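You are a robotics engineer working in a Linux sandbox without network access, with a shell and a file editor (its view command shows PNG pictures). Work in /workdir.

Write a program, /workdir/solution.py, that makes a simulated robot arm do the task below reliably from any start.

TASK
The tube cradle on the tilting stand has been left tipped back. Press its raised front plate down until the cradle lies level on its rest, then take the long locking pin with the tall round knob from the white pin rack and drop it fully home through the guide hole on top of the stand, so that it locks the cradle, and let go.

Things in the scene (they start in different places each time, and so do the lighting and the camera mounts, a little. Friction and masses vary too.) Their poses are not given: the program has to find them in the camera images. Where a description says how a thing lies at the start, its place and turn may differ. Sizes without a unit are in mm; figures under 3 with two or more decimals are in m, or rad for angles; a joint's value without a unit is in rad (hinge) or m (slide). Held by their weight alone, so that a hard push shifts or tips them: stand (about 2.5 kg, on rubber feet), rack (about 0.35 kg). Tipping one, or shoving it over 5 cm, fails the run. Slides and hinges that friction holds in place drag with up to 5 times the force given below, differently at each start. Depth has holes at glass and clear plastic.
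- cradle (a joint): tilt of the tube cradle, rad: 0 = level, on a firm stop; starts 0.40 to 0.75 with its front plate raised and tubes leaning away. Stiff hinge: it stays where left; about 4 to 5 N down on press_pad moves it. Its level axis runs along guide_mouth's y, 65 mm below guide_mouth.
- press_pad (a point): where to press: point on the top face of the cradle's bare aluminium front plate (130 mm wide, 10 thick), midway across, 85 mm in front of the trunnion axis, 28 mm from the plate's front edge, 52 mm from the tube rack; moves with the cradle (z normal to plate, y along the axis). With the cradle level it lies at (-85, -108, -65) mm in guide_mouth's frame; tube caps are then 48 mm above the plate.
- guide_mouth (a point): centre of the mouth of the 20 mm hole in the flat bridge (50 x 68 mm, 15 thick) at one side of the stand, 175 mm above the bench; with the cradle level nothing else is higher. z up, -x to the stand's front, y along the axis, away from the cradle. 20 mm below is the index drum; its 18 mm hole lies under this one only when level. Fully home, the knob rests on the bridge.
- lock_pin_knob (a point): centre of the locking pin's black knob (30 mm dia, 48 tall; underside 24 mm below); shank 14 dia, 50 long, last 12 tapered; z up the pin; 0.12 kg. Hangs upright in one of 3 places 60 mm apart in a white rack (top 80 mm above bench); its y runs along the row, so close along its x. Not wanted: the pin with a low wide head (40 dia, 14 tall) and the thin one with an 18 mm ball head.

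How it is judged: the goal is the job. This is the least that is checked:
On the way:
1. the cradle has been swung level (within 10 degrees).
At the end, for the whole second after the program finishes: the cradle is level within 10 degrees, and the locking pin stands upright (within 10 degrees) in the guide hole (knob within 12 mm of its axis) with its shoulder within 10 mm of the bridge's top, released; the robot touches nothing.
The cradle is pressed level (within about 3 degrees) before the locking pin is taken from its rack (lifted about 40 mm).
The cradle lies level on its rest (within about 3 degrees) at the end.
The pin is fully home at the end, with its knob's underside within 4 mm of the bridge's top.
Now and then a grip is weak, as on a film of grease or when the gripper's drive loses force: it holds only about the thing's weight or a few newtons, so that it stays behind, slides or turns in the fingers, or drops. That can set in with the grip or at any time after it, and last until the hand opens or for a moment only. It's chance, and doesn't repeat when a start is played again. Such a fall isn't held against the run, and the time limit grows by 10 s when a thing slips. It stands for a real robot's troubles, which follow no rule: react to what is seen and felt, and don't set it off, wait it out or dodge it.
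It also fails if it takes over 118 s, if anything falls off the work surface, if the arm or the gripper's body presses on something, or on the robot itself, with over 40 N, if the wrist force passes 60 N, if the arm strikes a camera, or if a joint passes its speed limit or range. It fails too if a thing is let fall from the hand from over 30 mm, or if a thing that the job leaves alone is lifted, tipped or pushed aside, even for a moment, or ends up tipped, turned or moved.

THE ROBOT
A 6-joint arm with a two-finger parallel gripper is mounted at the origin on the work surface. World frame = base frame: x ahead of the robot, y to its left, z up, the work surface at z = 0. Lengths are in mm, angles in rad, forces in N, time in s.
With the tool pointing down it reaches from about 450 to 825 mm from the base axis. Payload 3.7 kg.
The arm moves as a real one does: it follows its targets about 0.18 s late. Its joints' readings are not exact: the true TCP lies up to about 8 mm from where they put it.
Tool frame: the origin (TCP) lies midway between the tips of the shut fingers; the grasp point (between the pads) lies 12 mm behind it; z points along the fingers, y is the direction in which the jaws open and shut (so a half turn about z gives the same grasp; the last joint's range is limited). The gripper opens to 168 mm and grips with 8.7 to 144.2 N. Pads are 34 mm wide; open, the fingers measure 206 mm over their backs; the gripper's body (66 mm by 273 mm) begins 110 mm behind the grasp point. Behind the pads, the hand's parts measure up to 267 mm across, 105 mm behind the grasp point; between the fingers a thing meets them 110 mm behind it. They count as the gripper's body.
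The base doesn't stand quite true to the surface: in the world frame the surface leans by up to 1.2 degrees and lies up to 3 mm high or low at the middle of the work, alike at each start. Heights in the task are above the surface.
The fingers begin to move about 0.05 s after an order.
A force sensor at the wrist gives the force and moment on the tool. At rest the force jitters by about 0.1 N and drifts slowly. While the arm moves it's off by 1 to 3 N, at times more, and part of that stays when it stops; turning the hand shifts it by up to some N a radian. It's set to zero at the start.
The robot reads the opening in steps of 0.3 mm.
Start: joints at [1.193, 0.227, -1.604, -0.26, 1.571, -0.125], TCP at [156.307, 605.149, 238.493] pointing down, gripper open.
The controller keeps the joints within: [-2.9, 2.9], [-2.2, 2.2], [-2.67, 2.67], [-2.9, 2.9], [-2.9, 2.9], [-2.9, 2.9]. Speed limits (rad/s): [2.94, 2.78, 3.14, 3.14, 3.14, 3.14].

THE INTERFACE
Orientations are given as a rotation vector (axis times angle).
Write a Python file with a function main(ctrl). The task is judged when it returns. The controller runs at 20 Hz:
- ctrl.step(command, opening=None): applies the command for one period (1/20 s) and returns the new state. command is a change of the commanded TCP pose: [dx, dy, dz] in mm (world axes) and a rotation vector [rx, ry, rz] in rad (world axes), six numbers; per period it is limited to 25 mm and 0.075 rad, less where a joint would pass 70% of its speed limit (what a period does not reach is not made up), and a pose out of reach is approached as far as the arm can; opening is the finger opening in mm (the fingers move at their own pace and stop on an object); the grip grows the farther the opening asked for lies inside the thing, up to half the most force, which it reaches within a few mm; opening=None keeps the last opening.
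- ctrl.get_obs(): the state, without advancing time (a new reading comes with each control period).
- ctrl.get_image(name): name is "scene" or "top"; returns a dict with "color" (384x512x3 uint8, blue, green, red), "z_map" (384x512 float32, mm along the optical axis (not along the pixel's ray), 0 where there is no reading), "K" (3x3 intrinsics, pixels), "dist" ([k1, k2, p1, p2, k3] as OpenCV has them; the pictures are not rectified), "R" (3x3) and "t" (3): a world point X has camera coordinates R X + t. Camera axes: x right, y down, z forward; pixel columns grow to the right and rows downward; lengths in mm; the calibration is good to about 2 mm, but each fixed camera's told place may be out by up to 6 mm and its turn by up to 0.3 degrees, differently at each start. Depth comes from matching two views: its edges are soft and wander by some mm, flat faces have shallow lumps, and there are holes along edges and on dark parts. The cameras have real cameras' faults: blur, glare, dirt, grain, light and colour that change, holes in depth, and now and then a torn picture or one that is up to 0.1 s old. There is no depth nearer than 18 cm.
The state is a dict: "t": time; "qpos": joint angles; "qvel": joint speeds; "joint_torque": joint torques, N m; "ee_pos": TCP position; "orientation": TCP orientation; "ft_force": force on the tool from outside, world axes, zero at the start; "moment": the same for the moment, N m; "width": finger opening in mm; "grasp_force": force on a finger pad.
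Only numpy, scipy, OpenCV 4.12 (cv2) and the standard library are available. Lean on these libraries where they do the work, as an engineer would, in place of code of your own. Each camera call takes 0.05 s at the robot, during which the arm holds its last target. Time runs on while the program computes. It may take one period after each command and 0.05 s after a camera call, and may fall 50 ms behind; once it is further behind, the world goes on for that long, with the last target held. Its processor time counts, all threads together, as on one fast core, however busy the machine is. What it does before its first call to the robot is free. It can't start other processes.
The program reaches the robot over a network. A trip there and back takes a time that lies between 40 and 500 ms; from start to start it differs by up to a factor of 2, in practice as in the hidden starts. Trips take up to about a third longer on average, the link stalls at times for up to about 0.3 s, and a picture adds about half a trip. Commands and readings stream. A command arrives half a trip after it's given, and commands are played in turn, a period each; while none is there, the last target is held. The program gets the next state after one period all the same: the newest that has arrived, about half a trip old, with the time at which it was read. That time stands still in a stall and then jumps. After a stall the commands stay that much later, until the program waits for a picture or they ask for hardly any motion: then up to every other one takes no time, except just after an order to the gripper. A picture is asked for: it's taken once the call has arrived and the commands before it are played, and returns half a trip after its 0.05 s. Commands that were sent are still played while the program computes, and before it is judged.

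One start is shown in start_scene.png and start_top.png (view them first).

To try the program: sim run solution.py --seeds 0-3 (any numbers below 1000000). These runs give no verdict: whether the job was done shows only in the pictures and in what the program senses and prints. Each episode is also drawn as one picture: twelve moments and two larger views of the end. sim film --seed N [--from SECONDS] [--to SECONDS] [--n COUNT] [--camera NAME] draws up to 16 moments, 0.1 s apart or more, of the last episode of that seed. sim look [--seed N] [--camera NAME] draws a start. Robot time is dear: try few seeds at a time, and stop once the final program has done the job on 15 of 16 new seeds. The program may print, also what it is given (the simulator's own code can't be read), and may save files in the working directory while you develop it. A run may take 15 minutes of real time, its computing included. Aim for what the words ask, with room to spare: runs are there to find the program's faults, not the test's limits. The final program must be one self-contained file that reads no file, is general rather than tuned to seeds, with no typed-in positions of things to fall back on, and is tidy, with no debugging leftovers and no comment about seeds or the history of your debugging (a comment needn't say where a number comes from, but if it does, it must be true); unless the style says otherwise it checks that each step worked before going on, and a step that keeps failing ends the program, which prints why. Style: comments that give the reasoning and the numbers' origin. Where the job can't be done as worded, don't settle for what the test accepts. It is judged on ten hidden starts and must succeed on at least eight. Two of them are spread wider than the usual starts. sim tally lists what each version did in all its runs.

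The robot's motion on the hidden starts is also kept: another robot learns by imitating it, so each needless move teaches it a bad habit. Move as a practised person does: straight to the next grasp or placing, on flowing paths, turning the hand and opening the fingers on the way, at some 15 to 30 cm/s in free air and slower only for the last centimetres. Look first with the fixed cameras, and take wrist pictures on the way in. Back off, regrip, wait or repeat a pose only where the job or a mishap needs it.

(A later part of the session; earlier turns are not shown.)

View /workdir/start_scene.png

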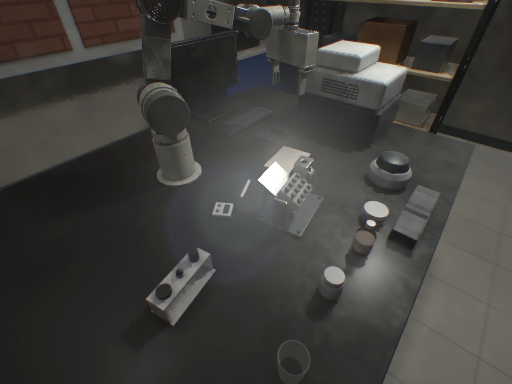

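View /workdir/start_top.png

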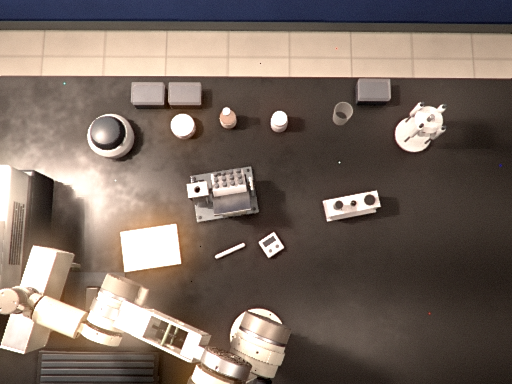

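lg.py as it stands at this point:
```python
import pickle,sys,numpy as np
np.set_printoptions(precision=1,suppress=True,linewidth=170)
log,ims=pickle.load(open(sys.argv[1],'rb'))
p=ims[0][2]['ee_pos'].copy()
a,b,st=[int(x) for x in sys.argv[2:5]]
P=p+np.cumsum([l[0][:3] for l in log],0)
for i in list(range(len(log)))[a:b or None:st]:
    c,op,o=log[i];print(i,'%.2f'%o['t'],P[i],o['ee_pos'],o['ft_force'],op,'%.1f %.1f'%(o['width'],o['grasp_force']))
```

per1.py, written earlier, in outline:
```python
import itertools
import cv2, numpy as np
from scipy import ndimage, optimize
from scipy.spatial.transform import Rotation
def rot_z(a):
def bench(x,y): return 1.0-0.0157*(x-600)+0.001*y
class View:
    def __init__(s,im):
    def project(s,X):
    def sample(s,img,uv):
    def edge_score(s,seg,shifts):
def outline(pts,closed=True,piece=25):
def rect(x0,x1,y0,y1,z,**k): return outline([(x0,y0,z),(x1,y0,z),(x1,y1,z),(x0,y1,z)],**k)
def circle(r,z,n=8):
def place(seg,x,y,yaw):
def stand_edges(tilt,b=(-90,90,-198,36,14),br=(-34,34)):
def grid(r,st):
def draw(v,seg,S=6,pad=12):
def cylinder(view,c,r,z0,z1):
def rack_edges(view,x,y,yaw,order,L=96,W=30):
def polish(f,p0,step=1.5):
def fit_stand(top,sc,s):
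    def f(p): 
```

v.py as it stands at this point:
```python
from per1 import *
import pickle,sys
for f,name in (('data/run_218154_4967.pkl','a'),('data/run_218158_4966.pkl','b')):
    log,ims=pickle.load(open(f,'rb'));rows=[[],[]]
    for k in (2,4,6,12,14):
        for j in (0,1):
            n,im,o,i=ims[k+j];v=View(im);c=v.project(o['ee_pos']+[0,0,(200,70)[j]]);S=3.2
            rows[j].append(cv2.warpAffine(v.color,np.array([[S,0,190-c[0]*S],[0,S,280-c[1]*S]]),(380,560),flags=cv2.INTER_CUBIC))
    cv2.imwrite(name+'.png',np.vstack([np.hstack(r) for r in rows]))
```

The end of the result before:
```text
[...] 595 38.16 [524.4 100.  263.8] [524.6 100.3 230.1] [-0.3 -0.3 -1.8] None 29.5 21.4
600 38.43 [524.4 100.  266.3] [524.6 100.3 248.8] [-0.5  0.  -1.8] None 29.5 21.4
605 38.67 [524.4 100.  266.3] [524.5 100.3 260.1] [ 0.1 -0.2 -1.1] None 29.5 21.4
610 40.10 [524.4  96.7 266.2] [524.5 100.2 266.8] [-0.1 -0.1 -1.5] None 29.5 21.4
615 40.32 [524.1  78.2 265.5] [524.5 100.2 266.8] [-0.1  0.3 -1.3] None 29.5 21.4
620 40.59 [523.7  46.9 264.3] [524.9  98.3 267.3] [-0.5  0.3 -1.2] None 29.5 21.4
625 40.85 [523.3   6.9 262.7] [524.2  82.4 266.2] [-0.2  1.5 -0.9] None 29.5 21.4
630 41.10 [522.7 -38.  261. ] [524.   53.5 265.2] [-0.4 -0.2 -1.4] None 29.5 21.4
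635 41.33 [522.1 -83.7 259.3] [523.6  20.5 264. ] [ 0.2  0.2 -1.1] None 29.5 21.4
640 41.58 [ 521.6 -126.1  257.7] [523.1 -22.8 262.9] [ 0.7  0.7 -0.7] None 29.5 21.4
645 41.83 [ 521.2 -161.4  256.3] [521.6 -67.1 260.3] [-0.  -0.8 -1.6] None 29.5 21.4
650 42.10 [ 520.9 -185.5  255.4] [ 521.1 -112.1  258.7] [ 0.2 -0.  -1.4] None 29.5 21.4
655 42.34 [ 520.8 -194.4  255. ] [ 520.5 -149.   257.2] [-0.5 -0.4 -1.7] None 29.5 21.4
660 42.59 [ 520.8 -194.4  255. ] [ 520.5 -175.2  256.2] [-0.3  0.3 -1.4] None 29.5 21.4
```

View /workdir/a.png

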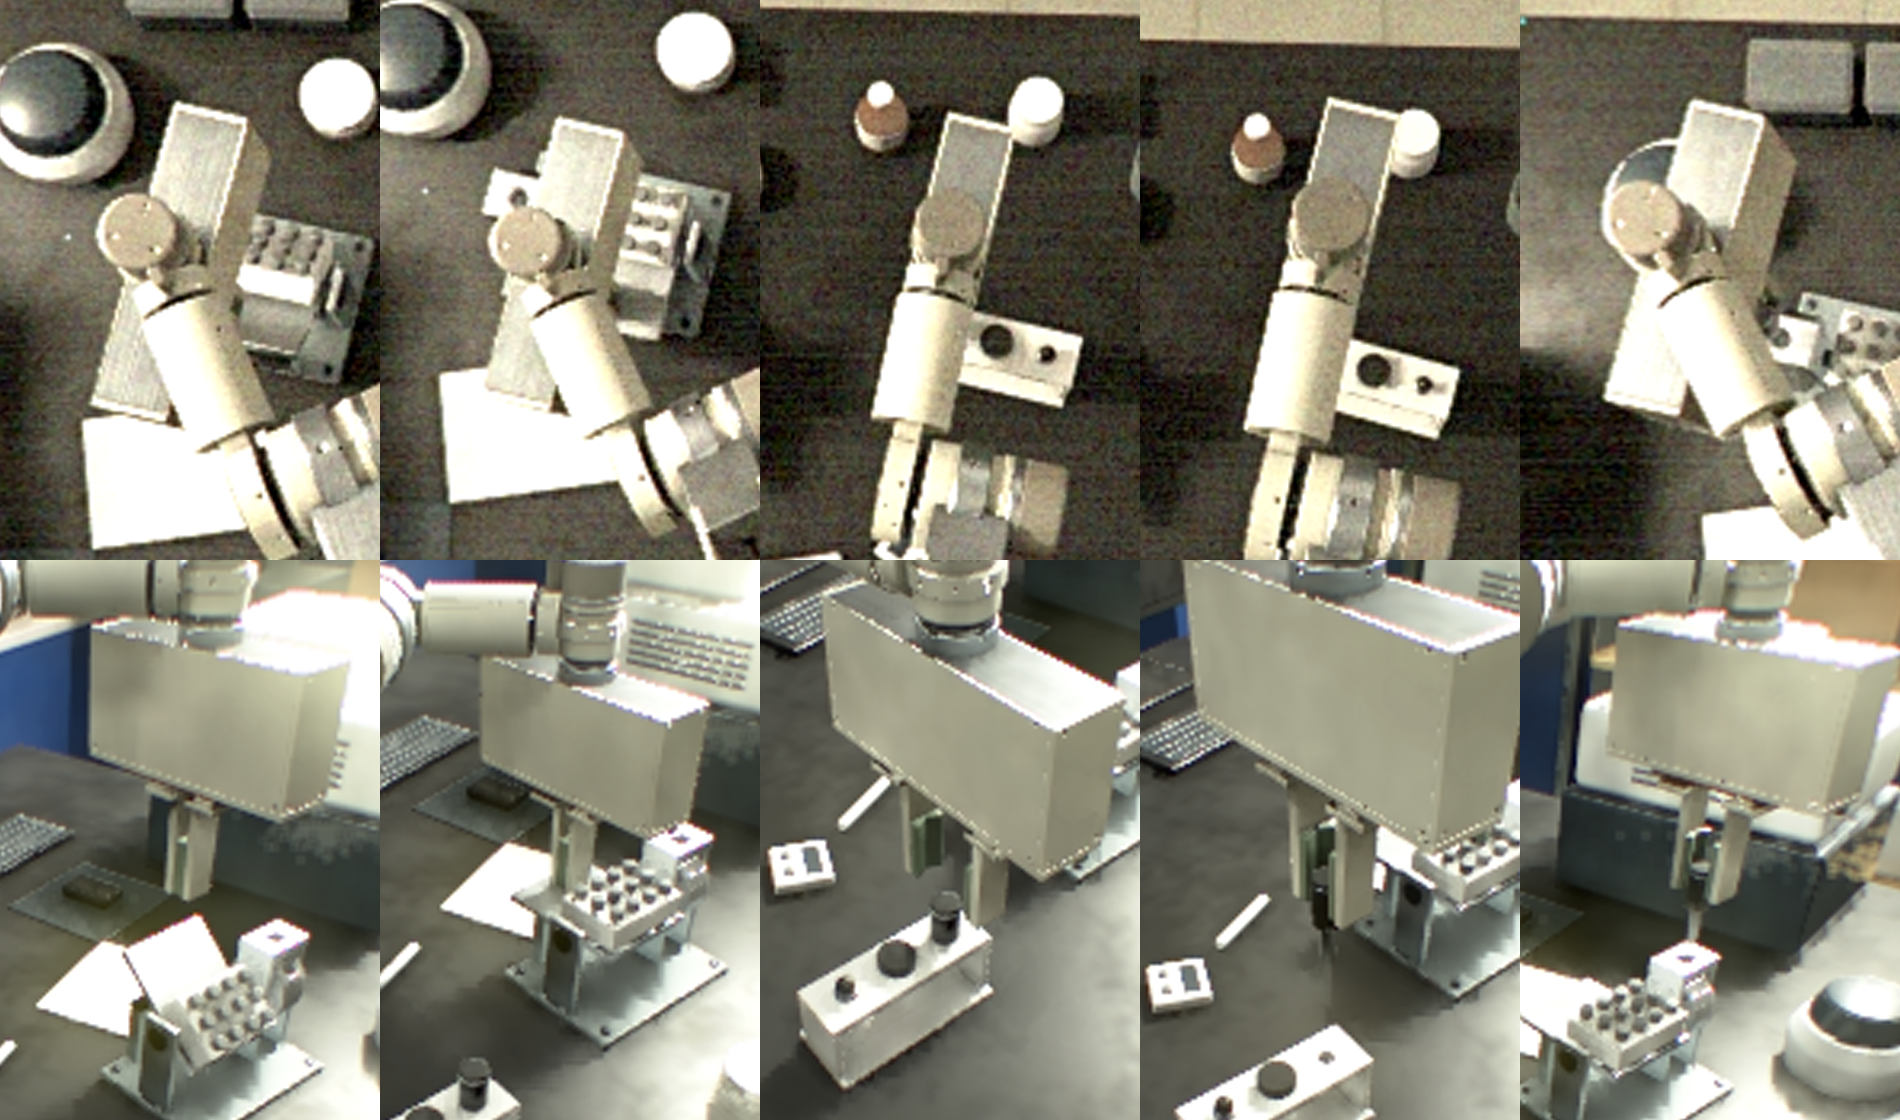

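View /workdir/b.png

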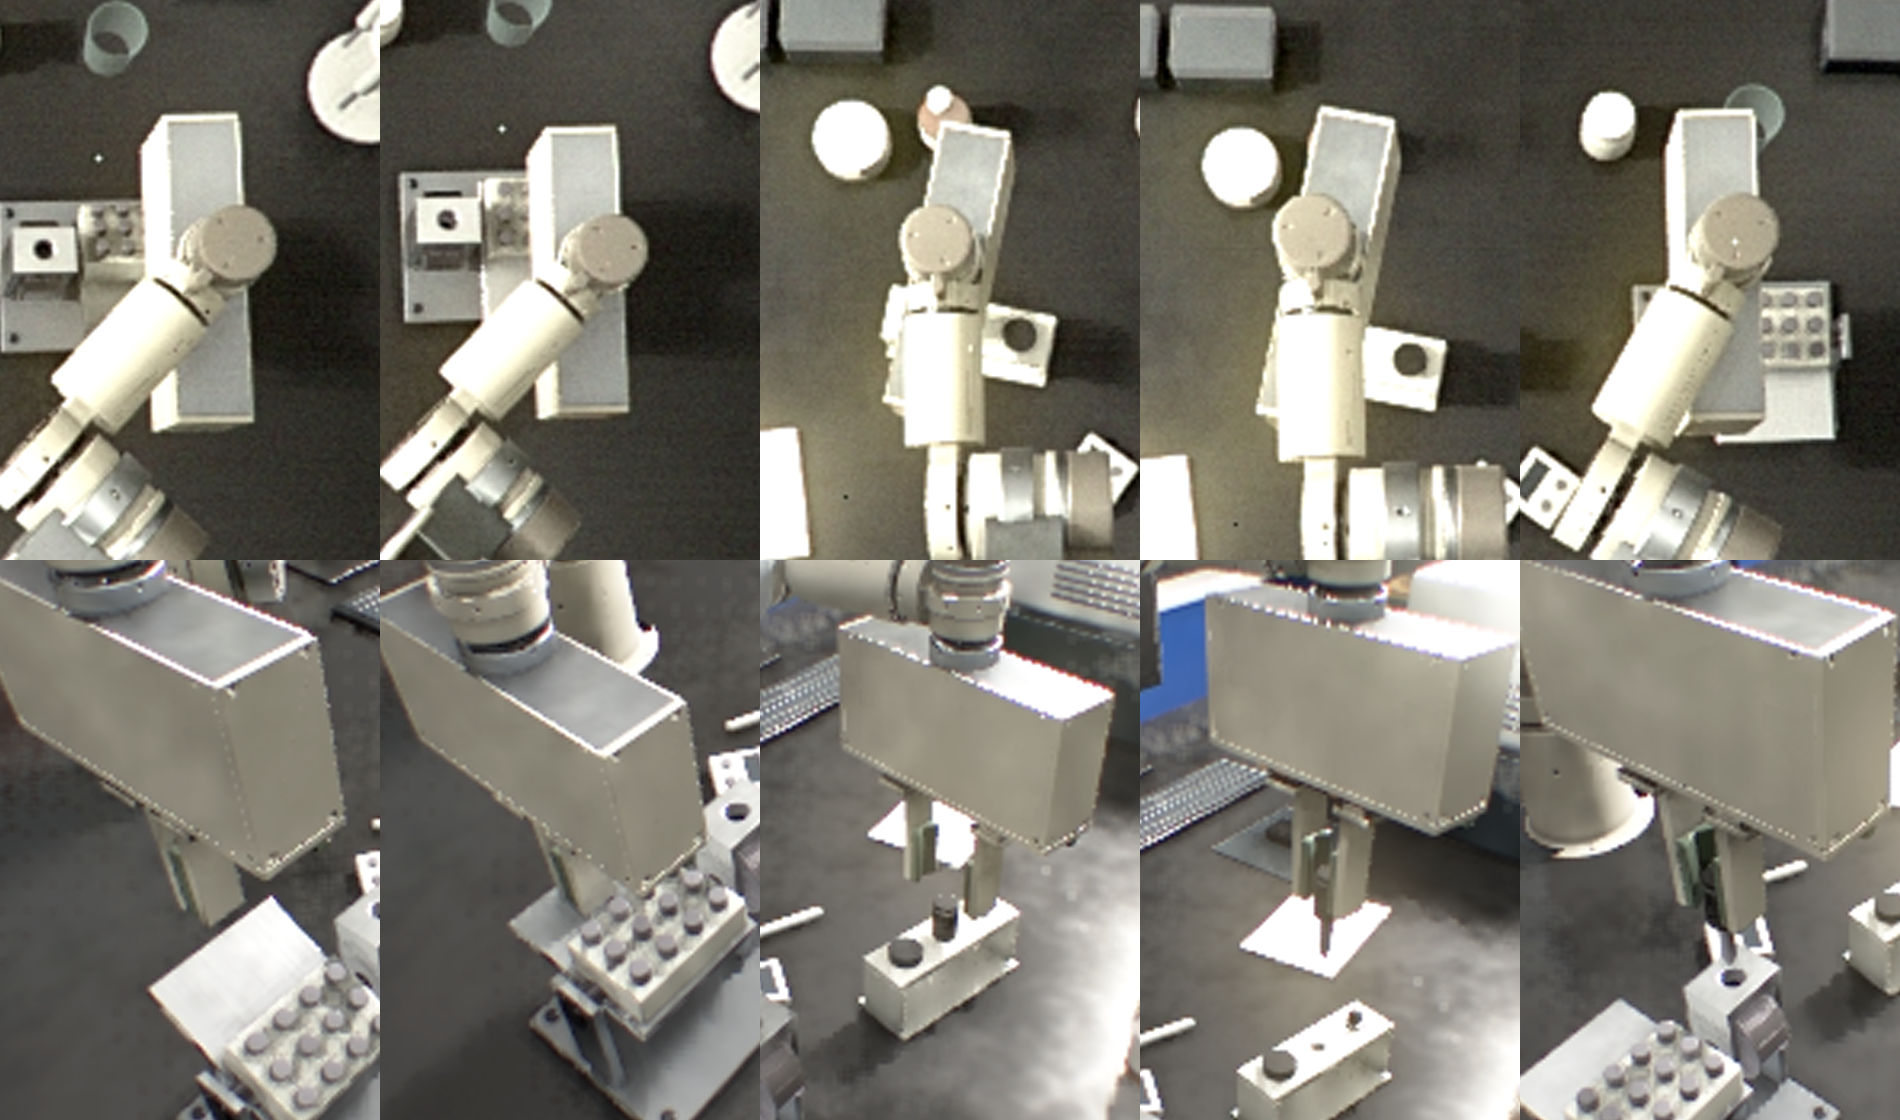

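```bash
cd /workdir; python3 lg.py data/run_218158_4966.pkl 255 290 1; cat >> per1.py <<'E'
def box_edges(eye,lo,hi,piece=25):
    """visible edges of a box, eye in box frame"""
    out=[];B=np.array([lo,hi],float)
    for ax in range(3):
        u,v=(ax+1)%3,(ax+2)%3
        for i,j in itertools.product((0,1),repeat=2):
            if (eye[u]-B[i,u])*(2*i-1)>0 or (eye[v]-B[j,v])*(2*j-1)>0:
                e=B.copy();e[:,u]=B[i,u];e[:,v]=B[j,v];out.append(outline(e,False,piece))
    return np.concatenate(out)
def hand_edges(view,o,d=(33,136.5,122,240,17,19,0),fingers=True):
    R=Rotation.from_rotvec(o['orientation']).as_matrix();eye=R.T@(view.eye-o['ee_pos']);w=o['width']/2
    e=[box_edges(eye,(-d[0],-d[1],-d[3]),(d[0],d[1],-d[2]))]
    if fingers: e+=[box_edges(eye,(-d[4],w,-60),(d[4],w+d[5],d[6]),20),box_edges(eye,(-d[4],-w-d[5],-60),(d[4],-w,d[6]),20)]
    return np.concatenate(e)@R.T+o['ee_pos']
def across(view,p):
    d=p-view.eye;d/=np.linalg.norm(d);u=np.cross(d,[1,0,0]);u/=np.linalg.norm(u);return np.array([u,np.cross(d,u)])
def fit_shift(view,e,r=20):
    B=across(view,e.reshape(-1,3).mean(0));G=grid(r,2)[:,:2]@B;q=view.edge_score(e,G);s=G[q.argmax()]
    G=s+grid(2,.4)[:,:2]@B;q=view.edge_score(e,G);return G[q.argmax()],q.max()
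E
cat > v.py <<'E'
from per1 import *
import pickle,sys,glob
np.set_printoptions(precision=1,suppress=True,linewidth=170)
D=[]
for f in sorted(glob.glob('data/run_21815*')):
    log,ims=pickle.load(open(f,'rb'))
    for n,im,o,i in ims[2:]: D.append((n,View(im),o))
for ht in range(220,270,4):
    print(ht,sum(fit_shift(v,hand_edges(v,o,(33,136.5,122,ht,17,19,0)),24)[1] for n,v,o in D[1::6]))
E
python3 v.py
```

```text
255 16.34 [ 440.8 -305.3  108.9] [ 440.3 -305.9  112. ] [-9.3  2.5 10.3] None 0.6 5.1
256 16.39 [ 440.8 -305.3  108.7] [ 440.3 -305.9  111.9] [-9.6  2.4 10.5] None 0.6 5.1
257 16.45 [ 440.8 -305.3  108.6] [ 440.3 -305.9  111.7] [-9.6  2.4 10.5] None 0.6 5.1
258 16.50 [ 440.8 -305.3  108.4] [ 440.3 -305.9  111.6] [-9.5  2.8 10.5] None 0.6 5.1
259 16.57 [ 440.8 -305.3  108.3] [ 440.3 -305.9  111.3] [-9.3  2.7 10.4] None 0.6 5.1
260 16.62 [ 440.8 -305.3  108.1] [ 440.3 -305.9  111.2] [-9.6  2.7 10.3] None 0.6 5.1
261 16.69 [ 440.8 -305.3  108. ] [ 440.3 -305.9  110.9] [-9.9  2.4 10.1] None 0.6 5.1
262 16.74 [ 440.8 -305.3  107.8] [ 440.3 -305.9  110.8] [-9.8  2.3 10.1] None 0.6 5.1
263 16.79 [ 440.8 -305.3  107.7] [ 440.3 -305.9  110.6] [-10.2   2.5  10.1] None 0.6 5.1
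264 16.84 [ 440.8 -305.3  107.5] [ 440.3 -305.9  110.5] [-10.    2.6   9.9] None 0.6 5.1
265 16.89 [ 440.8 -305.3  107.4] [ 440.3 -305.9  110.3] [-10.4   2.6   9.8] None 0.6 5.1
266 16.94 [ 440.8 -305.3  107.2] [ 440.2 -305.9  110.1] [-10.5   2.9  10.1] None 0.6 5.1
267 16.98 [ 440.9 -305.3  107.1] [ 440.2 -305.9  110. ] [-10.4   2.5  10.1] None 0.6 5.1
268 17.03 [ 440.9 -305.3  106.9] [ 440.2 -305.9  109.9] [-10.2   2.9  10.2] None 0.6 5.1
269 17.10 [ 440.9 -305.3  106.8] [ 440.2 -305.9  109.6] [-10.3   2.8  10.1] None 0.6 5.1
270 17.15 [ 440.9 -305.3  106.6] [ 440.2 -305.9  109.5] [-10.1   2.8  10.1] None 0.6 5.1
271 17.20 [ 440.9 -305.3  106.5] [ 440.2 -305.9  109.3] [-10.1   3.1  10.2] None 0.6 5.1
272 17.25 [ 440.9 -305.3  106.3] [ 440.2 -305.9  109.2] [-10.3   2.9  10.2] None 0.6 5.2
273 17.27 [ 440.9 -305.3  106.2] [ 440.2 -305.9  109.1] [-11.4   3.9  12.5] None 0.6 6.5
274 17.27 [ 440.9 -305.3  106. ] [ 440.2 -305.9  109.1] [-11.4   3.9  12.5] None 0.6 6.5
275 17.32 [ 440.9 -305.3  105.9] [ 440.2 -306.   109.1] [-14.5   7.   17.8] None 0.6 9.0
276 17.37 [ 440.9 -305.3  109.9] [ 440.2 -306.   109. ] [-16.8   8.9  21.2] None 0.6 10.6
277 17.48 [ 440.9 -305.3  109.9] [ 440.3 -306.1  108.9] [-20.9  12.8  28.1] None 0.6 14.0
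278 17.52 [ 440.9 -305.3  109.9] [ 440.3 -306.1  108.9] [-22.8  14.7  30.9] None 0.6 15.5
279 17.57 [ 440.9 -305.3  109.9] [ 440.3 -306.1  108.9] [-25.   16.8  34.6] None 0.6 17.3
280 17.65 [ 440.9 -305.3  109.9] [ 440.5 -306.3  108.9] [-20.6  13.4  30. ] None 0.6 15.0
281 17.70 [ 440.9 -305.3  109.9] [ 440.6 -306.4  108.9] [-22.5  14.9  34.2] None 0.6 17.1
282 17.73 [ 440.9 -305.3  109.9] [ 440.7 -306.5  108.8] [-23.1  15.   35.1] None 0.6 17.6
283 17.78 [ 440.9 -305.3  109.9] [ 440.8 -306.6  108.8] [-23.3  15.2  36.1] None 0.6 18.0
284 17.85 [ 440.9 -305.3  109.9] [ 440.9 -306.7  108.8] [-24.6  16.6  39.3] None 0.6 19.6
285 19.11 [ 440.9 -305.3  110.6] [ 441.1 -305.1  110.3] [ 0.3 -0.2 -0.5] 70 0.3 0.0
286 19.13 [ 440.9 -305.3  112.6] [ 441.1 -305.1  110.3] [ 0.3 -0.  -0.4] 70 0.3 0.0
287 19.18 [ 440.9 -305.3  115.9] [ 441.1 -305.1  110.3] [ 0.2 -0.3 -0.4] 70 0.3 0.0
288 19.25 [ 440.9 -305.3  120.3] [ 441.1 -305.1  110.3] [ 0.4 -0.2 -0.4] 70 0.3 0.0
289 19.30 [ 440.9 -305.3  125.6] [ 441.1 -305.1  110.3] [ 0.2 -0.1 -0.3] 70 0.3 0.0
220 19735.437643573117
224 19881.152577488305
228 19870.252315893642
232 20090.92633338479
236 20926.87280322961
240 21849.205883053713
244 22803.66482943883
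248 23627.493970448446
252 24950.15131293
256 24998.593094278192
260 25332.872982487585
264 24966.80111502039
268 24789.056766348873
```

```bash
cd /workdir; cat > v.py <<'E'
from per1 import *
import pickle,sys,glob
np.set_printoptions(precision=1,suppress=True,linewidth=170)
D=[]
for f in sorted(glob.glob('data/run_21815*')):
    log,ims=pickle.load(open(f,'rb'))
    for n,im,o,i in ims[2:]: D.append((n,View(im),o))
d=np.array([33,136.5,122,256,17,19,0.])
def sc(v,e,s):
    return v.edge_score(e,s[None])[0]/np.minimum(np.linalg.norm(np.diff(v.project(e),axis=1),axis=-1),8).sum()
for it in range(3):
    sh=[fit_shift(v,hand_edges(v,o,d),24)[0] for n,v,o in D]
    for k in range(7):
        r=[]
        for dd in np.arange(-5,5.1,.5):
            d2=d.copy();d2[k]+=dd
            r.append(sum(sc(v,hand_edges(v,o,d2),s) for (n,v,o),s in list(zip(D,sh))[1::2]))
        if k>=2:d[k]+=np.arange(-5,5.1,.5)[np.argmax(r)]
        else: print(k,np.arange(-5,5.1,.5)[np.argmax(r)])
    print(d)
out=[]
for k,((n,v,o),s) in enumerate(zip(D,sh)):
    if k%14 in(0,1,4,5,12,13) and k<42:
        e=hand_edges(v,o,d)+s;uv=v.project(e);c=uv.reshape(-1,2).mean(0);S=2.6
        im=cv2.warpAffine(v.color,np.array([[S,0,160-c[0]*S],[0,S,210-c[1]*S]]),(320,420),flags=cv2.INTER_CUBIC)
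        for a,b in ((uv-c)*S+[160,210])*16: cv2.line(im,tuple(a.astype(int)),tuple(b.astype(int)),(0,0,255),1,cv2.LINE_AA,4)
        out.append(im)
cv2.imwrite('a.png',np.vstack([np.hstack(out[i:i+6]) for i in (0,6,12)]))
E
time python3 v.py
```

View /workdir/a.png

```text
0 0.5
1 0.0
[ 33.  136.5 125.  256.   17.   19.    4.5]
0 0.5
1 0.0
[ 33.  136.5 126.  256.   14.5  19.    5. ]
0 0.5
1 0.0
[ 33.  136.5 126.5 256.   14.5  19.    5. ]

real	0m36.119s
user	0m24.625s
sys	0m7.794s
```

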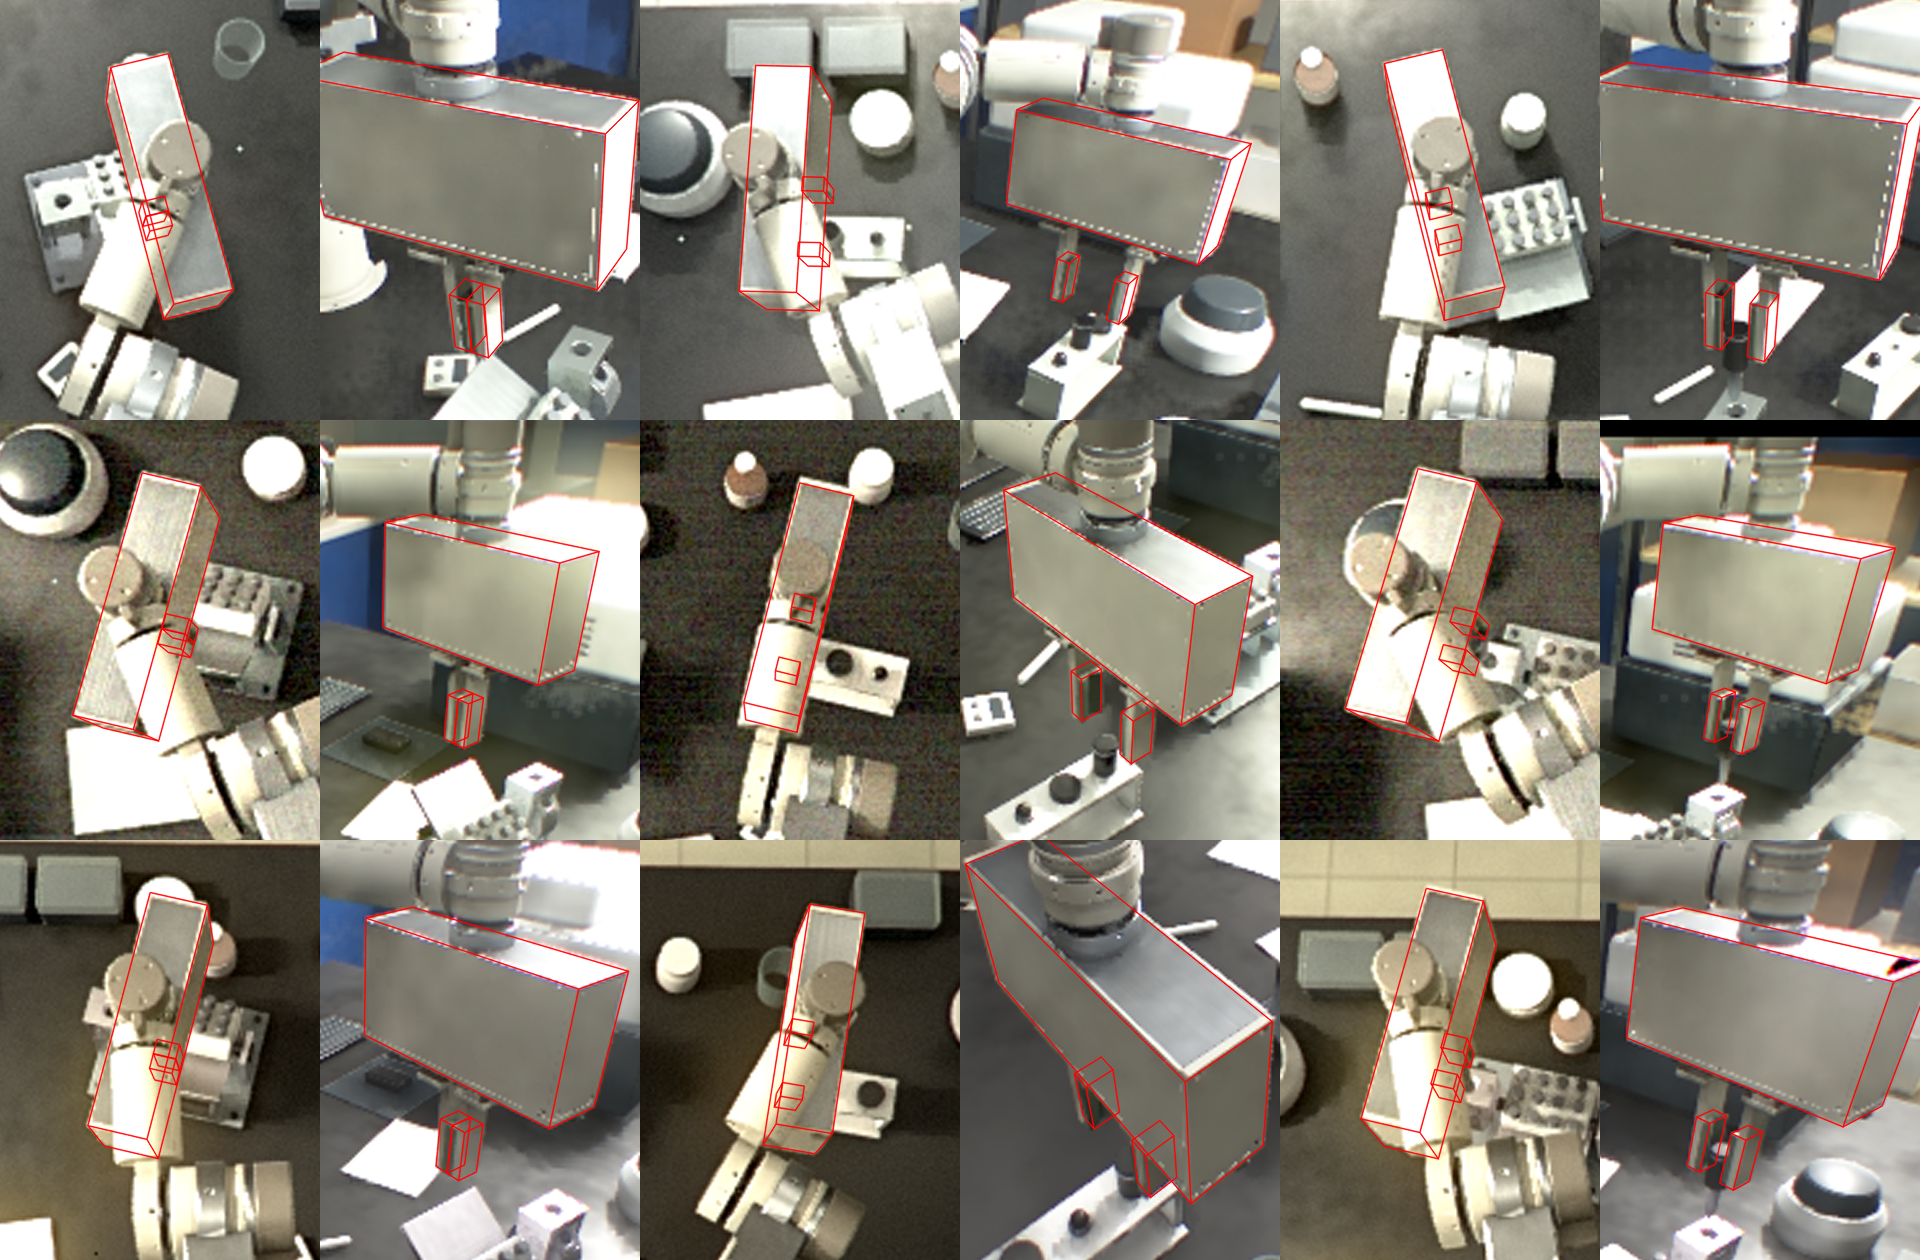

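```bash
cd /workdir; cat > v.py <<'E'
from per1 import *
import pickle,sys,glob,per0
np.set_printoptions(precision=1,suppress=True,linewidth=170)
d=np.array([33,136.5,131.5,261,15,19,0.])
def tri(vs,Ps,ss):
    A=[];b=[]
    for v,P,s in zip(vs,Ps,ss):
        B=across(v,P);A.append(B);b.append(B@(P-s))
    A=np.vstack(A);b=np.concatenate(b);x=np.linalg.lstsq(A,b,rcond=None)[0];return x,np.linalg.norm(A@x-b)
for f in sorted(glob.glob('data/run_21*')):
    log,ims=pickle.load(open(f,'rb'));top,sc=View(ims[0][1]),View(ims[1][1]);s,r,H=per0.coarse(ims[0][1])
    S=fit_stand(top,sc,s);Rk,o=fit_rack(top,sc,r)
    M=[place(np.array([0,0,175.]),*S[k:k+2],S[4]) for k in (0,2)]
    K=[place(np.array([0,(-60,0,60)[o.index(0)],80.]),*Rk[k:k+2],Rk[4]) for k in (0,2)]
    zb=lambda p,h:p[2]-(106.1-110+h-0.0165*(p[0]-600)-0.0013*p[1])
    for k in range(0,len(ims),2):
        vs=[View(ims[k+j][1]) for j in (0,1)]
        ss=[fit_shift(v,hand_edges(v,ims[k+j][2],d,j==1),24)[0] for j,v in enumerate(vs)]
        m,e=tri(vs,M,ss);kk,e2=tri(vs,K,ss)
        print(k,ims[k][2]['ee_pos'],ss[0],ss[1],'| mouth',m,'%.1f dz %.1f'%(e,zb(m,175)),'| knob',kk,'%.1f dz %.1f'%(e2,zb(kk,80)))
E
time python3 v.py | grep -v '^\[\['
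```

```text
0 [156.2 605.  238. ] [5.6 4.5 1.8] [0.  2.5 8.4] | mouth [556.4 392.5 172. ] 1.6 dz 0.7 | knob [575.5 -42.   80.2] 0.9 dz 3.7
2 [474.2 306.  242.5] [7.1 4.8 2.3] [-1.8  1.7  6.6] | mouth [556.3 392.9 172.8] 1.1 dz 1.5 | knob [575.2 -41.2  80.1] 1.5 dz 3.5
0 [156.2 605.  238. ] [-5.6 10.6  4.8] [-1.   0.7  5.2] | mouth [567.8 -40.  166.1] 0.1 dz -5.6 | knob [607.6 316.9  73.4] 0.4 dz -2.2
2 [ 521.2 -157.3  230.8] [-2.7 11.9 -1.7] [0.6 1.9 1.5] | mouth [565.8 -41.2 169.5] 0.5 dz -2.3 | knob [605.6 316.3  76.5] 0.6 dz 0.9
0 [156.2 605.  238. ] [5.2 4.8 2. ] [ 0.3  4.8 14.8] | mouth [688.1 187.1 164. ] 3.5 dz -5.4 | knob [ 669.2 -228.6   71. ] 3.3 dz -4.2
2 [597.4 105.9 234.7] [7.7 4.2 2.4] [-1.5  4.8  9.7] | mouth [687.  188.7 166.2] 0.0 dz -3.2 | knob [ 667.9 -227.    69.9] 1.2 dz -5.4
0 [156.2 605.  238. ] [-5.6 10.6  4.8] [-1.   0.7  5.2] | mouth [567.8 -40.  166.1] 0.1 dz -5.6 | knob [607.6 316.9  73.4] 0.4 dz -2.2
2 [ 521.2 -157.3  230.8] [-2.7 11.9 -1.7] [0.6 1.9 1.5] | mouth [565.8 -41.2 169.5] 0.5 dz -2.3 | knob [605.6 316.3  76.5] 0.6 dz 0.9
4 [ 507.5 -160.6  109.6] [-2.4 11.5 -1.5] [0.7 2.1 1.2] | mouth [565.4 -40.8 169.2] 0.5 dz -2.5 | knob [605.3 316.7  76.3] 0.7 dz 0.7
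6 [604.8 320.7 141.4] [-4.7 13.9  1.9] [1.1 2.  3.5] | mouth [566.8 -43.2 169.7] 0.4 dz -2.0 | knob [606.4 313.3  76.8] 0.2 dz 1.2
8 [604.7 320.6  91.9] [-3.9 14.3  2.1] [1.5 2.3 3.3] | mouth [566.1 -43.5 169.6] 0.6 dz -2.1 | knob [605.8 313.1  76.8] 0.5 dz 1.2
10 [604.6 320.6  91.8] [-3.9 14.3  2.1] [1.1 1.8 2.7] | mouth [566.2 -43.2 170.2] 1.1 dz -1.5 | knob [605.9 313.1  77.5] 1.1 dz 1.9
12 [604.6 320.6 265.6] [-5.8 13.2  1.6] [-0.4  1.5  5. ] | mouth [568.3 -42.6 168.1] 0.3 dz -3.6 | knob [607.9 314.4  75. ] 0.0 dz -0.6
14 [565.6 -36.4 255. ] [-3.1 13.2 -0.9] [1.  2.1 2.5] | mouth [566.  -42.4 169.5] 0.6 dz -2.2 | knob [605.7 314.8  76.5] 0.5 dz 0.9
0 [156.2 605.  238. ] [5.6 4.5 1.8] [0.  2.5 8.4] | mouth [556.4 392.5 172. ] 1.6 dz 0.7 | knob [575.5 -42.   80.2] 0.9 dz 3.7
2 [474.2 306.  242.5] [6.7 4.8 2.2] [-1.8  1.7  6.6] | mouth [556.6 392.8 173. ] 0.9 dz 1.7 | knob [575.4 -41.3  80.4] 1.3 dz 3.8
4 [453.4 310.1 110.2] [10.3  4.4  2.4] [-1.1  3.1  6.5] | mouth [554.  394.1 171.1] 2.0 dz -0.3 | knob [572.7 -40.6  77.4] 1.8 dz 0.7
6 [576.8 -35.7 141.6] [3.9 4.4 0.8] [-0.7  4.4  5.2] | mouth [557.2 391.8 174.8] 2.4 dz 3.5 | knob [576.3 -42.6  82.6] 2.2 dz 6.1
8 [576.6 -35.7  92. ] [12.1  2.5  2.7] [-0.4  4.8  4.8] | mouth [552.  395.9 170.8] 1.7 dz -0.6 | knob [570.6 -39.3  75.7] 0.7 dz -0.9
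10 [576.4 -35.7  91.8] [12.1  2.5  2.7] [-0.4  4.5  4.6] | mouth [552.1 395.9 171.2] 1.9 dz -0.2 | knob [570.6 -39.2  76.1] 0.9 dz -0.5
12 [576.5 -35.7 265.7] [8.9 3.7 2.2] [-1.   3.   5.7] | mouth [554.6 394.2 172.3] 1.0 dz 0.9 | knob [573.4 -40.4  78.7] 0.8 dz 2.1
14 [558.1 398.  255.9] [6.6 5.  3. ] [-1.5  2.5  8.9] | mouth [556.5 392.8 170.6] 0.2 dz -0.7 | knob [575.5 -41.8  78.2] 0.6 dz 1.7
0 [156.2 605.  238. ] [-2.4  1.1  0.5] [-2.7  1.3 10.5] | mouth [675.1 204.9 167.7] 0.5 dz -1.9 | knob [ 635.1 -272.1   72.4] 1.6 dz -3.5
2 [582.2 117.3 235.1] [-4.6  1.3 -1.1] [-3.6  2.9  8.9] | mouth [676.6 204.1 169.2] 0.8 dz -0.4 | knob [ 636.7 -273.    74.3] 0.3 dz -1.6
4 [565.4 120.7 108.3] [-3.5  0.9 -0.7] [-1.8  4.7  7.5] | mouth [674.8 204.2 169.6] 1.6 dz 0.0 | knob [ 634.9 -273.4   74.3] 1.2 dz -1.6
6 [ 631.3 -269.8  140.4] [-1.9  0.3 -0.6] [-3.1  5.7  4.8] | mouth [674.1 205.3 169.9] 0.1 dz 0.3 | knob [ 633.9 -272.9   72.2] 0.9 dz -3.7
8 [ 631.2 -269.8   90.9] [-2.3 -0.1 -0.6] [-2.5  5.3  3.8] | mouth [673.9 205.4 171.3] 0.3 dz 1.7 | knob [ 633.7 -272.6   73.9] 1.4 dz -2.0
10 [ 631.3 -269.8   90.9] [-2.3 -0.1 -0.6] [-2.5  5.3  3.8] | mouth [673.9 205.4 171.3] 0.3 dz 1.7 | knob [ 633.7 -272.6   73.9] 1.4 dz -2.0
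12 [ 631.1 -269.7  264.6] [-3.4  1.4 -1.3] [-3.5  4.4  6.3] | mouth [675.5 204.2 170.3] 0.2 dz 0.8 | knob [ 635.5 -273.4   74.1] 0.1 dz -1.8
14 [671.  207.6 253.7] [-7.2  2.  -2. ] [-3.8  2.7  8.9] | mouth [678.2 202.9 170.9] 2.0 dz 1.4 | knob [ 638.6 -273.6   77.5] 0.2 dz 1.7
0 [156.2 605.  238. ] [-1.2 -1.1 -0.4] [-1.3 -0.3  2.2] | mouth [ 522.8 -194.3  176.7] 2.5 dz 4.0 | knob [526.4  99.6  82.4] 0.6 dz 5.2
2 [ 451.5 -304.7  226.3] [ 4.  -4.2  1.4] [0.  3.8 2.2] | mouth [ 517.5 -193.1  170. ] 0.1 dz -2.7 | knob [521.5 102.5  75.9] 0.5 dz -1.4
4 [ 440.4 -305.1  109.4] [ 4.4 -5.4  1.6] [-0.3  2.5  1.4] | mouth [ 517.2 -191.6  170.3] 0.5 dz -2.5 | knob [521.3 103.9  76.3] 0.1 dz -0.9
6 [524.8 100.3 142.5] [ 3.9 -1.7  0.6] [0.  2.1 3. ] | mouth [ 518.4 -194.2  171.8] 2.5 dz -0.9 | knob [522.3 100.7  77.7] 1.3 dz 0.5
8 [524.6 100.2  92.9] [ 3.5 -1.6  0.5] [0.7 2.5 2.6] | mouth [ 518.3 -194.5  172.6] 1.8 dz -0.1 | knob [522.2 100.3  78.4] 0.6 dz 1.2
10 [524.4 100.3  92.7] [ 3.5 -1.6  0.5] [0.7 2.7 2.9] | mouth [ 518.3 -194.7  172.2] 1.7 dz -0.5 | knob [522.2 100.3  78. ] 0.4 dz 0.8
12 [524.4 100.2 266.7] [ 2.7 -0.8  0.5] [-0.7  1.1  3. ] | mouth [ 519.7 -194.4  173. ] 3.3 dz 0.3 | knob [523.6 100.1  78.9] 1.9 dz 1.7
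14 [ 520.9 -194.1  255.6] [ 3.1 -3.1  1. ] [-0.6  3.3  4.1] | mouth [ 518.8 -193.8  169.5] 0.9 dz -3.2 | knob [522.7 101.6  75.2] 0.1 dz -2.0

real	0m23.024s
user	0m25.186s
sys	0m1.162s
```

```bash
cd /workdir; python3 lg.py data/run_218158_4966.pkl 0 60 4 | cut -c1-200; python3 lg.py data/run_218158_4966.pkl 284 320 2; cat > kin.py <<'E'
import pickle,glob,numpy as np
from scipy.spatial.transform import Rotation as Ro
from scipy.optimize import least_squares
np.set_printoptions(precision=2,suppress=True,linewidth=170)
O=[l[2] for f in glob.glob('data/run_21815*') for l in pickle.load(open(f,'rb'))[0][::10]]
q=np.array([o['qpos'] for o in O]);P=np.array([o['ee_pos'] for o in O]);R=Ro.from_rotvec([o['orientation'] for o in O])
print(q.min(0),q.max(0))
L=Ro.from_euler('z',-q[:,:1]).apply(P)
a,b=q[:,1],q[:,1]-q[:,2]
for nm,y in zip('xyz',L.T):
    A=np.c_[np.sin(a),np.cos(a),np.sin(b),np.cos(b),np.ones(len(a))];c=np.linalg.lstsq(A,y,rcond=None)[0];print(nm,c,(A@c-y).std())
E
python3 kin.py
```

```text
0 2.38 [156.3 604.8 238. ] [156.2 605.  238. ] [-0.1  0.1 -0.1] 0 167.9 0.0
4 2.60 [157.2 601.9 238. ] [156.2 605.  238. ] [-0.1 -0.1 -0.2] 0 167.9 0.0
8 2.80 [159.4 595.2 237.9] [156.2 605.  238. ] [-0.1 -0.2 -0.3] 0 167.9 0.0
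12 2.99 [162.7 584.9 237.7] [156.3 604.9 238.2] [-0.1  0.3 -0.2] 0 143.4 0.0
16 3.17 [167.2 571.3 237.5] [156.9 602.7 238.4] [-0.1  0.1 -0.4] 0 116.4 0.0
20 3.40 [172.6 554.6 237.3] [159.4 595.4 238.3] [-0.5 -0.3 -0.7] 0 79.8 0.0
24 3.60 [178.9 535.  237. ] [162.8 585.2 238.3] [-0.6  0.2 -0.3] 0 48.8 0.0
28 3.80 [186.2 512.7 236.7] [167.2 571.8 238.1] [ 0.2  0.7 -0.6] 0 17.5 0.0
32 4.00 [194.2 488.  236.4] [172.6 555.3 237.9] [ 0.3 -0.5 -0.1] 0 0.6 0.0
36 4.18 [202.9 461.  236. ] [178.3 537.6 237.7] [ 0.4  0.3 -1.3] 0 0.3 0.0
40 4.37 [212.3 432.1 235.7] [184.8 517.6 237.5] [-0.2 -0.7 -0.1] 0 0.3 0.0
44 4.62 [222.3 401.4 235.2] [195.  487.4 237.4] [-0.1  0.3 -0.5] 0 0.3 0.0
48 4.79 [232.7 369.1 234.8] [202.7 464.  237.2] [ 0.2 -0.2 -0.7] 0 0.3 0.0
52 5.02 [243.7 335.4 234.3] [213.2 431.5 236.8] [ 0.5 -0.  -0.9] 0 0.3 0.0
56 5.21 [254.9 300.6 233.9] [222.8 402.  236.4] [-0.7 -0.6 -0.8] 0 0.3 0.0
284 17.85 [ 440.9 -305.3  109.9] [ 440.9 -306.7  108.8] [-24.6  16.6  39.3] None 0.6 19.6
286 19.13 [ 440.9 -305.3  112.6] [ 441.1 -305.1  110.3] [ 0.3 -0.  -0.4] 70 0.3 0.0
288 19.25 [ 440.9 -305.3  120.3] [ 441.1 -305.1  110.3] [ 0.4 -0.2 -0.4] 70 0.3 0.0
290 19.35 [ 440.9 -305.3  131.8] [ 441.1 -305.1  110.3] [ 0.2 -0.2 -0.4] 70 0.3 0.0
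292 19.43 [ 440.9 -305.3  146.1] [ 441.1 -305.1  110.4] [ 0.3 -0.4 -0.3] 70 0.3 0.0
294 19.48 [ 440.9 -305.3  162.2] [ 441.1 -305.1  110.4] [ 0.3 -0.3 -0.4] 70 0.3 0.0
296 19.65 [ 440.9 -305.3  179.1] [ 440.9 -304.9  110.6] [ 0.5 -0.2 -0.6] 70 11.4 0.0
298 19.75 [ 440.9 -305.3  195.7] [ 440.5 -304.6  113.1] [ 0.1 -0.2 -1.2] 70 26.4 0.0
300 19.86 [ 440.9 -305.3  211.1] [ 440.6 -304.7  121.2] [ 0.6 -0.1 -1.3] 70 43.0 0.0
302 19.93 [ 440.9 -305.3  224.1] [ 440.9 -304.9  129.8] [-1.2 -0.3 -0.6] 70 54.6 0.0
304 20.07 [ 440.9 -305.3  233.8] [ 440.2 -305.2  147.8] [ 0.4  0.1 -2. ] 70 68.8 0.0
306 20.16 [ 440.9 -305.3  239.1] [ 441.1 -305.7  163.2] [-0.3 -0.4 -1.1] 70 69.7 0.0
308 20.27 [ 441.  -305.1  239.9] [ 441.3 -305.9  181.6] [ 0.2 -0.4 -0.4] None 70.0 0.0
310 20.36 [ 441.4 -302.9  239.8] [ 441.4 -306.   196.7] [-0.4  0.4 -0.3] None 70.0 0.0
312 20.47 [ 442.3 -298.7  239.8] [ 441.5 -306.1  213.2] [-0.1 -0.7  0.3] None 70.0 0.0
314 20.56 [ 443.6 -292.6  239.7] [ 441.5 -306.1  224.9] [ 0.7 -0.1  0.6] None 70.0 0.0
316 20.66 [ 445.2 -284.8  239.7] [ 441.5 -306.1  234.5] [-0.2 -0.5  0.7] None 70.0 0.0
318 20.76 [ 447.1 -275.3  239.6] [ 441.4 -305.8  239.2] [-0.5 -0.7  0.5] None 70.0 0.0
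[-0.75 -0.76 -2.35 -0.79  1.57 -2.36] [ 1.19  0.58 -1.29 -0.03  1.57 -0.13]
x [334.03  -1.32 327.32  -0.87 229.9 ] 0.3508592822942366
y [ 0.29  0.3  -0.14  0.04 78.06] 0.1640996928618672
z [ -0.42 333.63   1.17 325.09  -4.01] 0.25800875204091994
```

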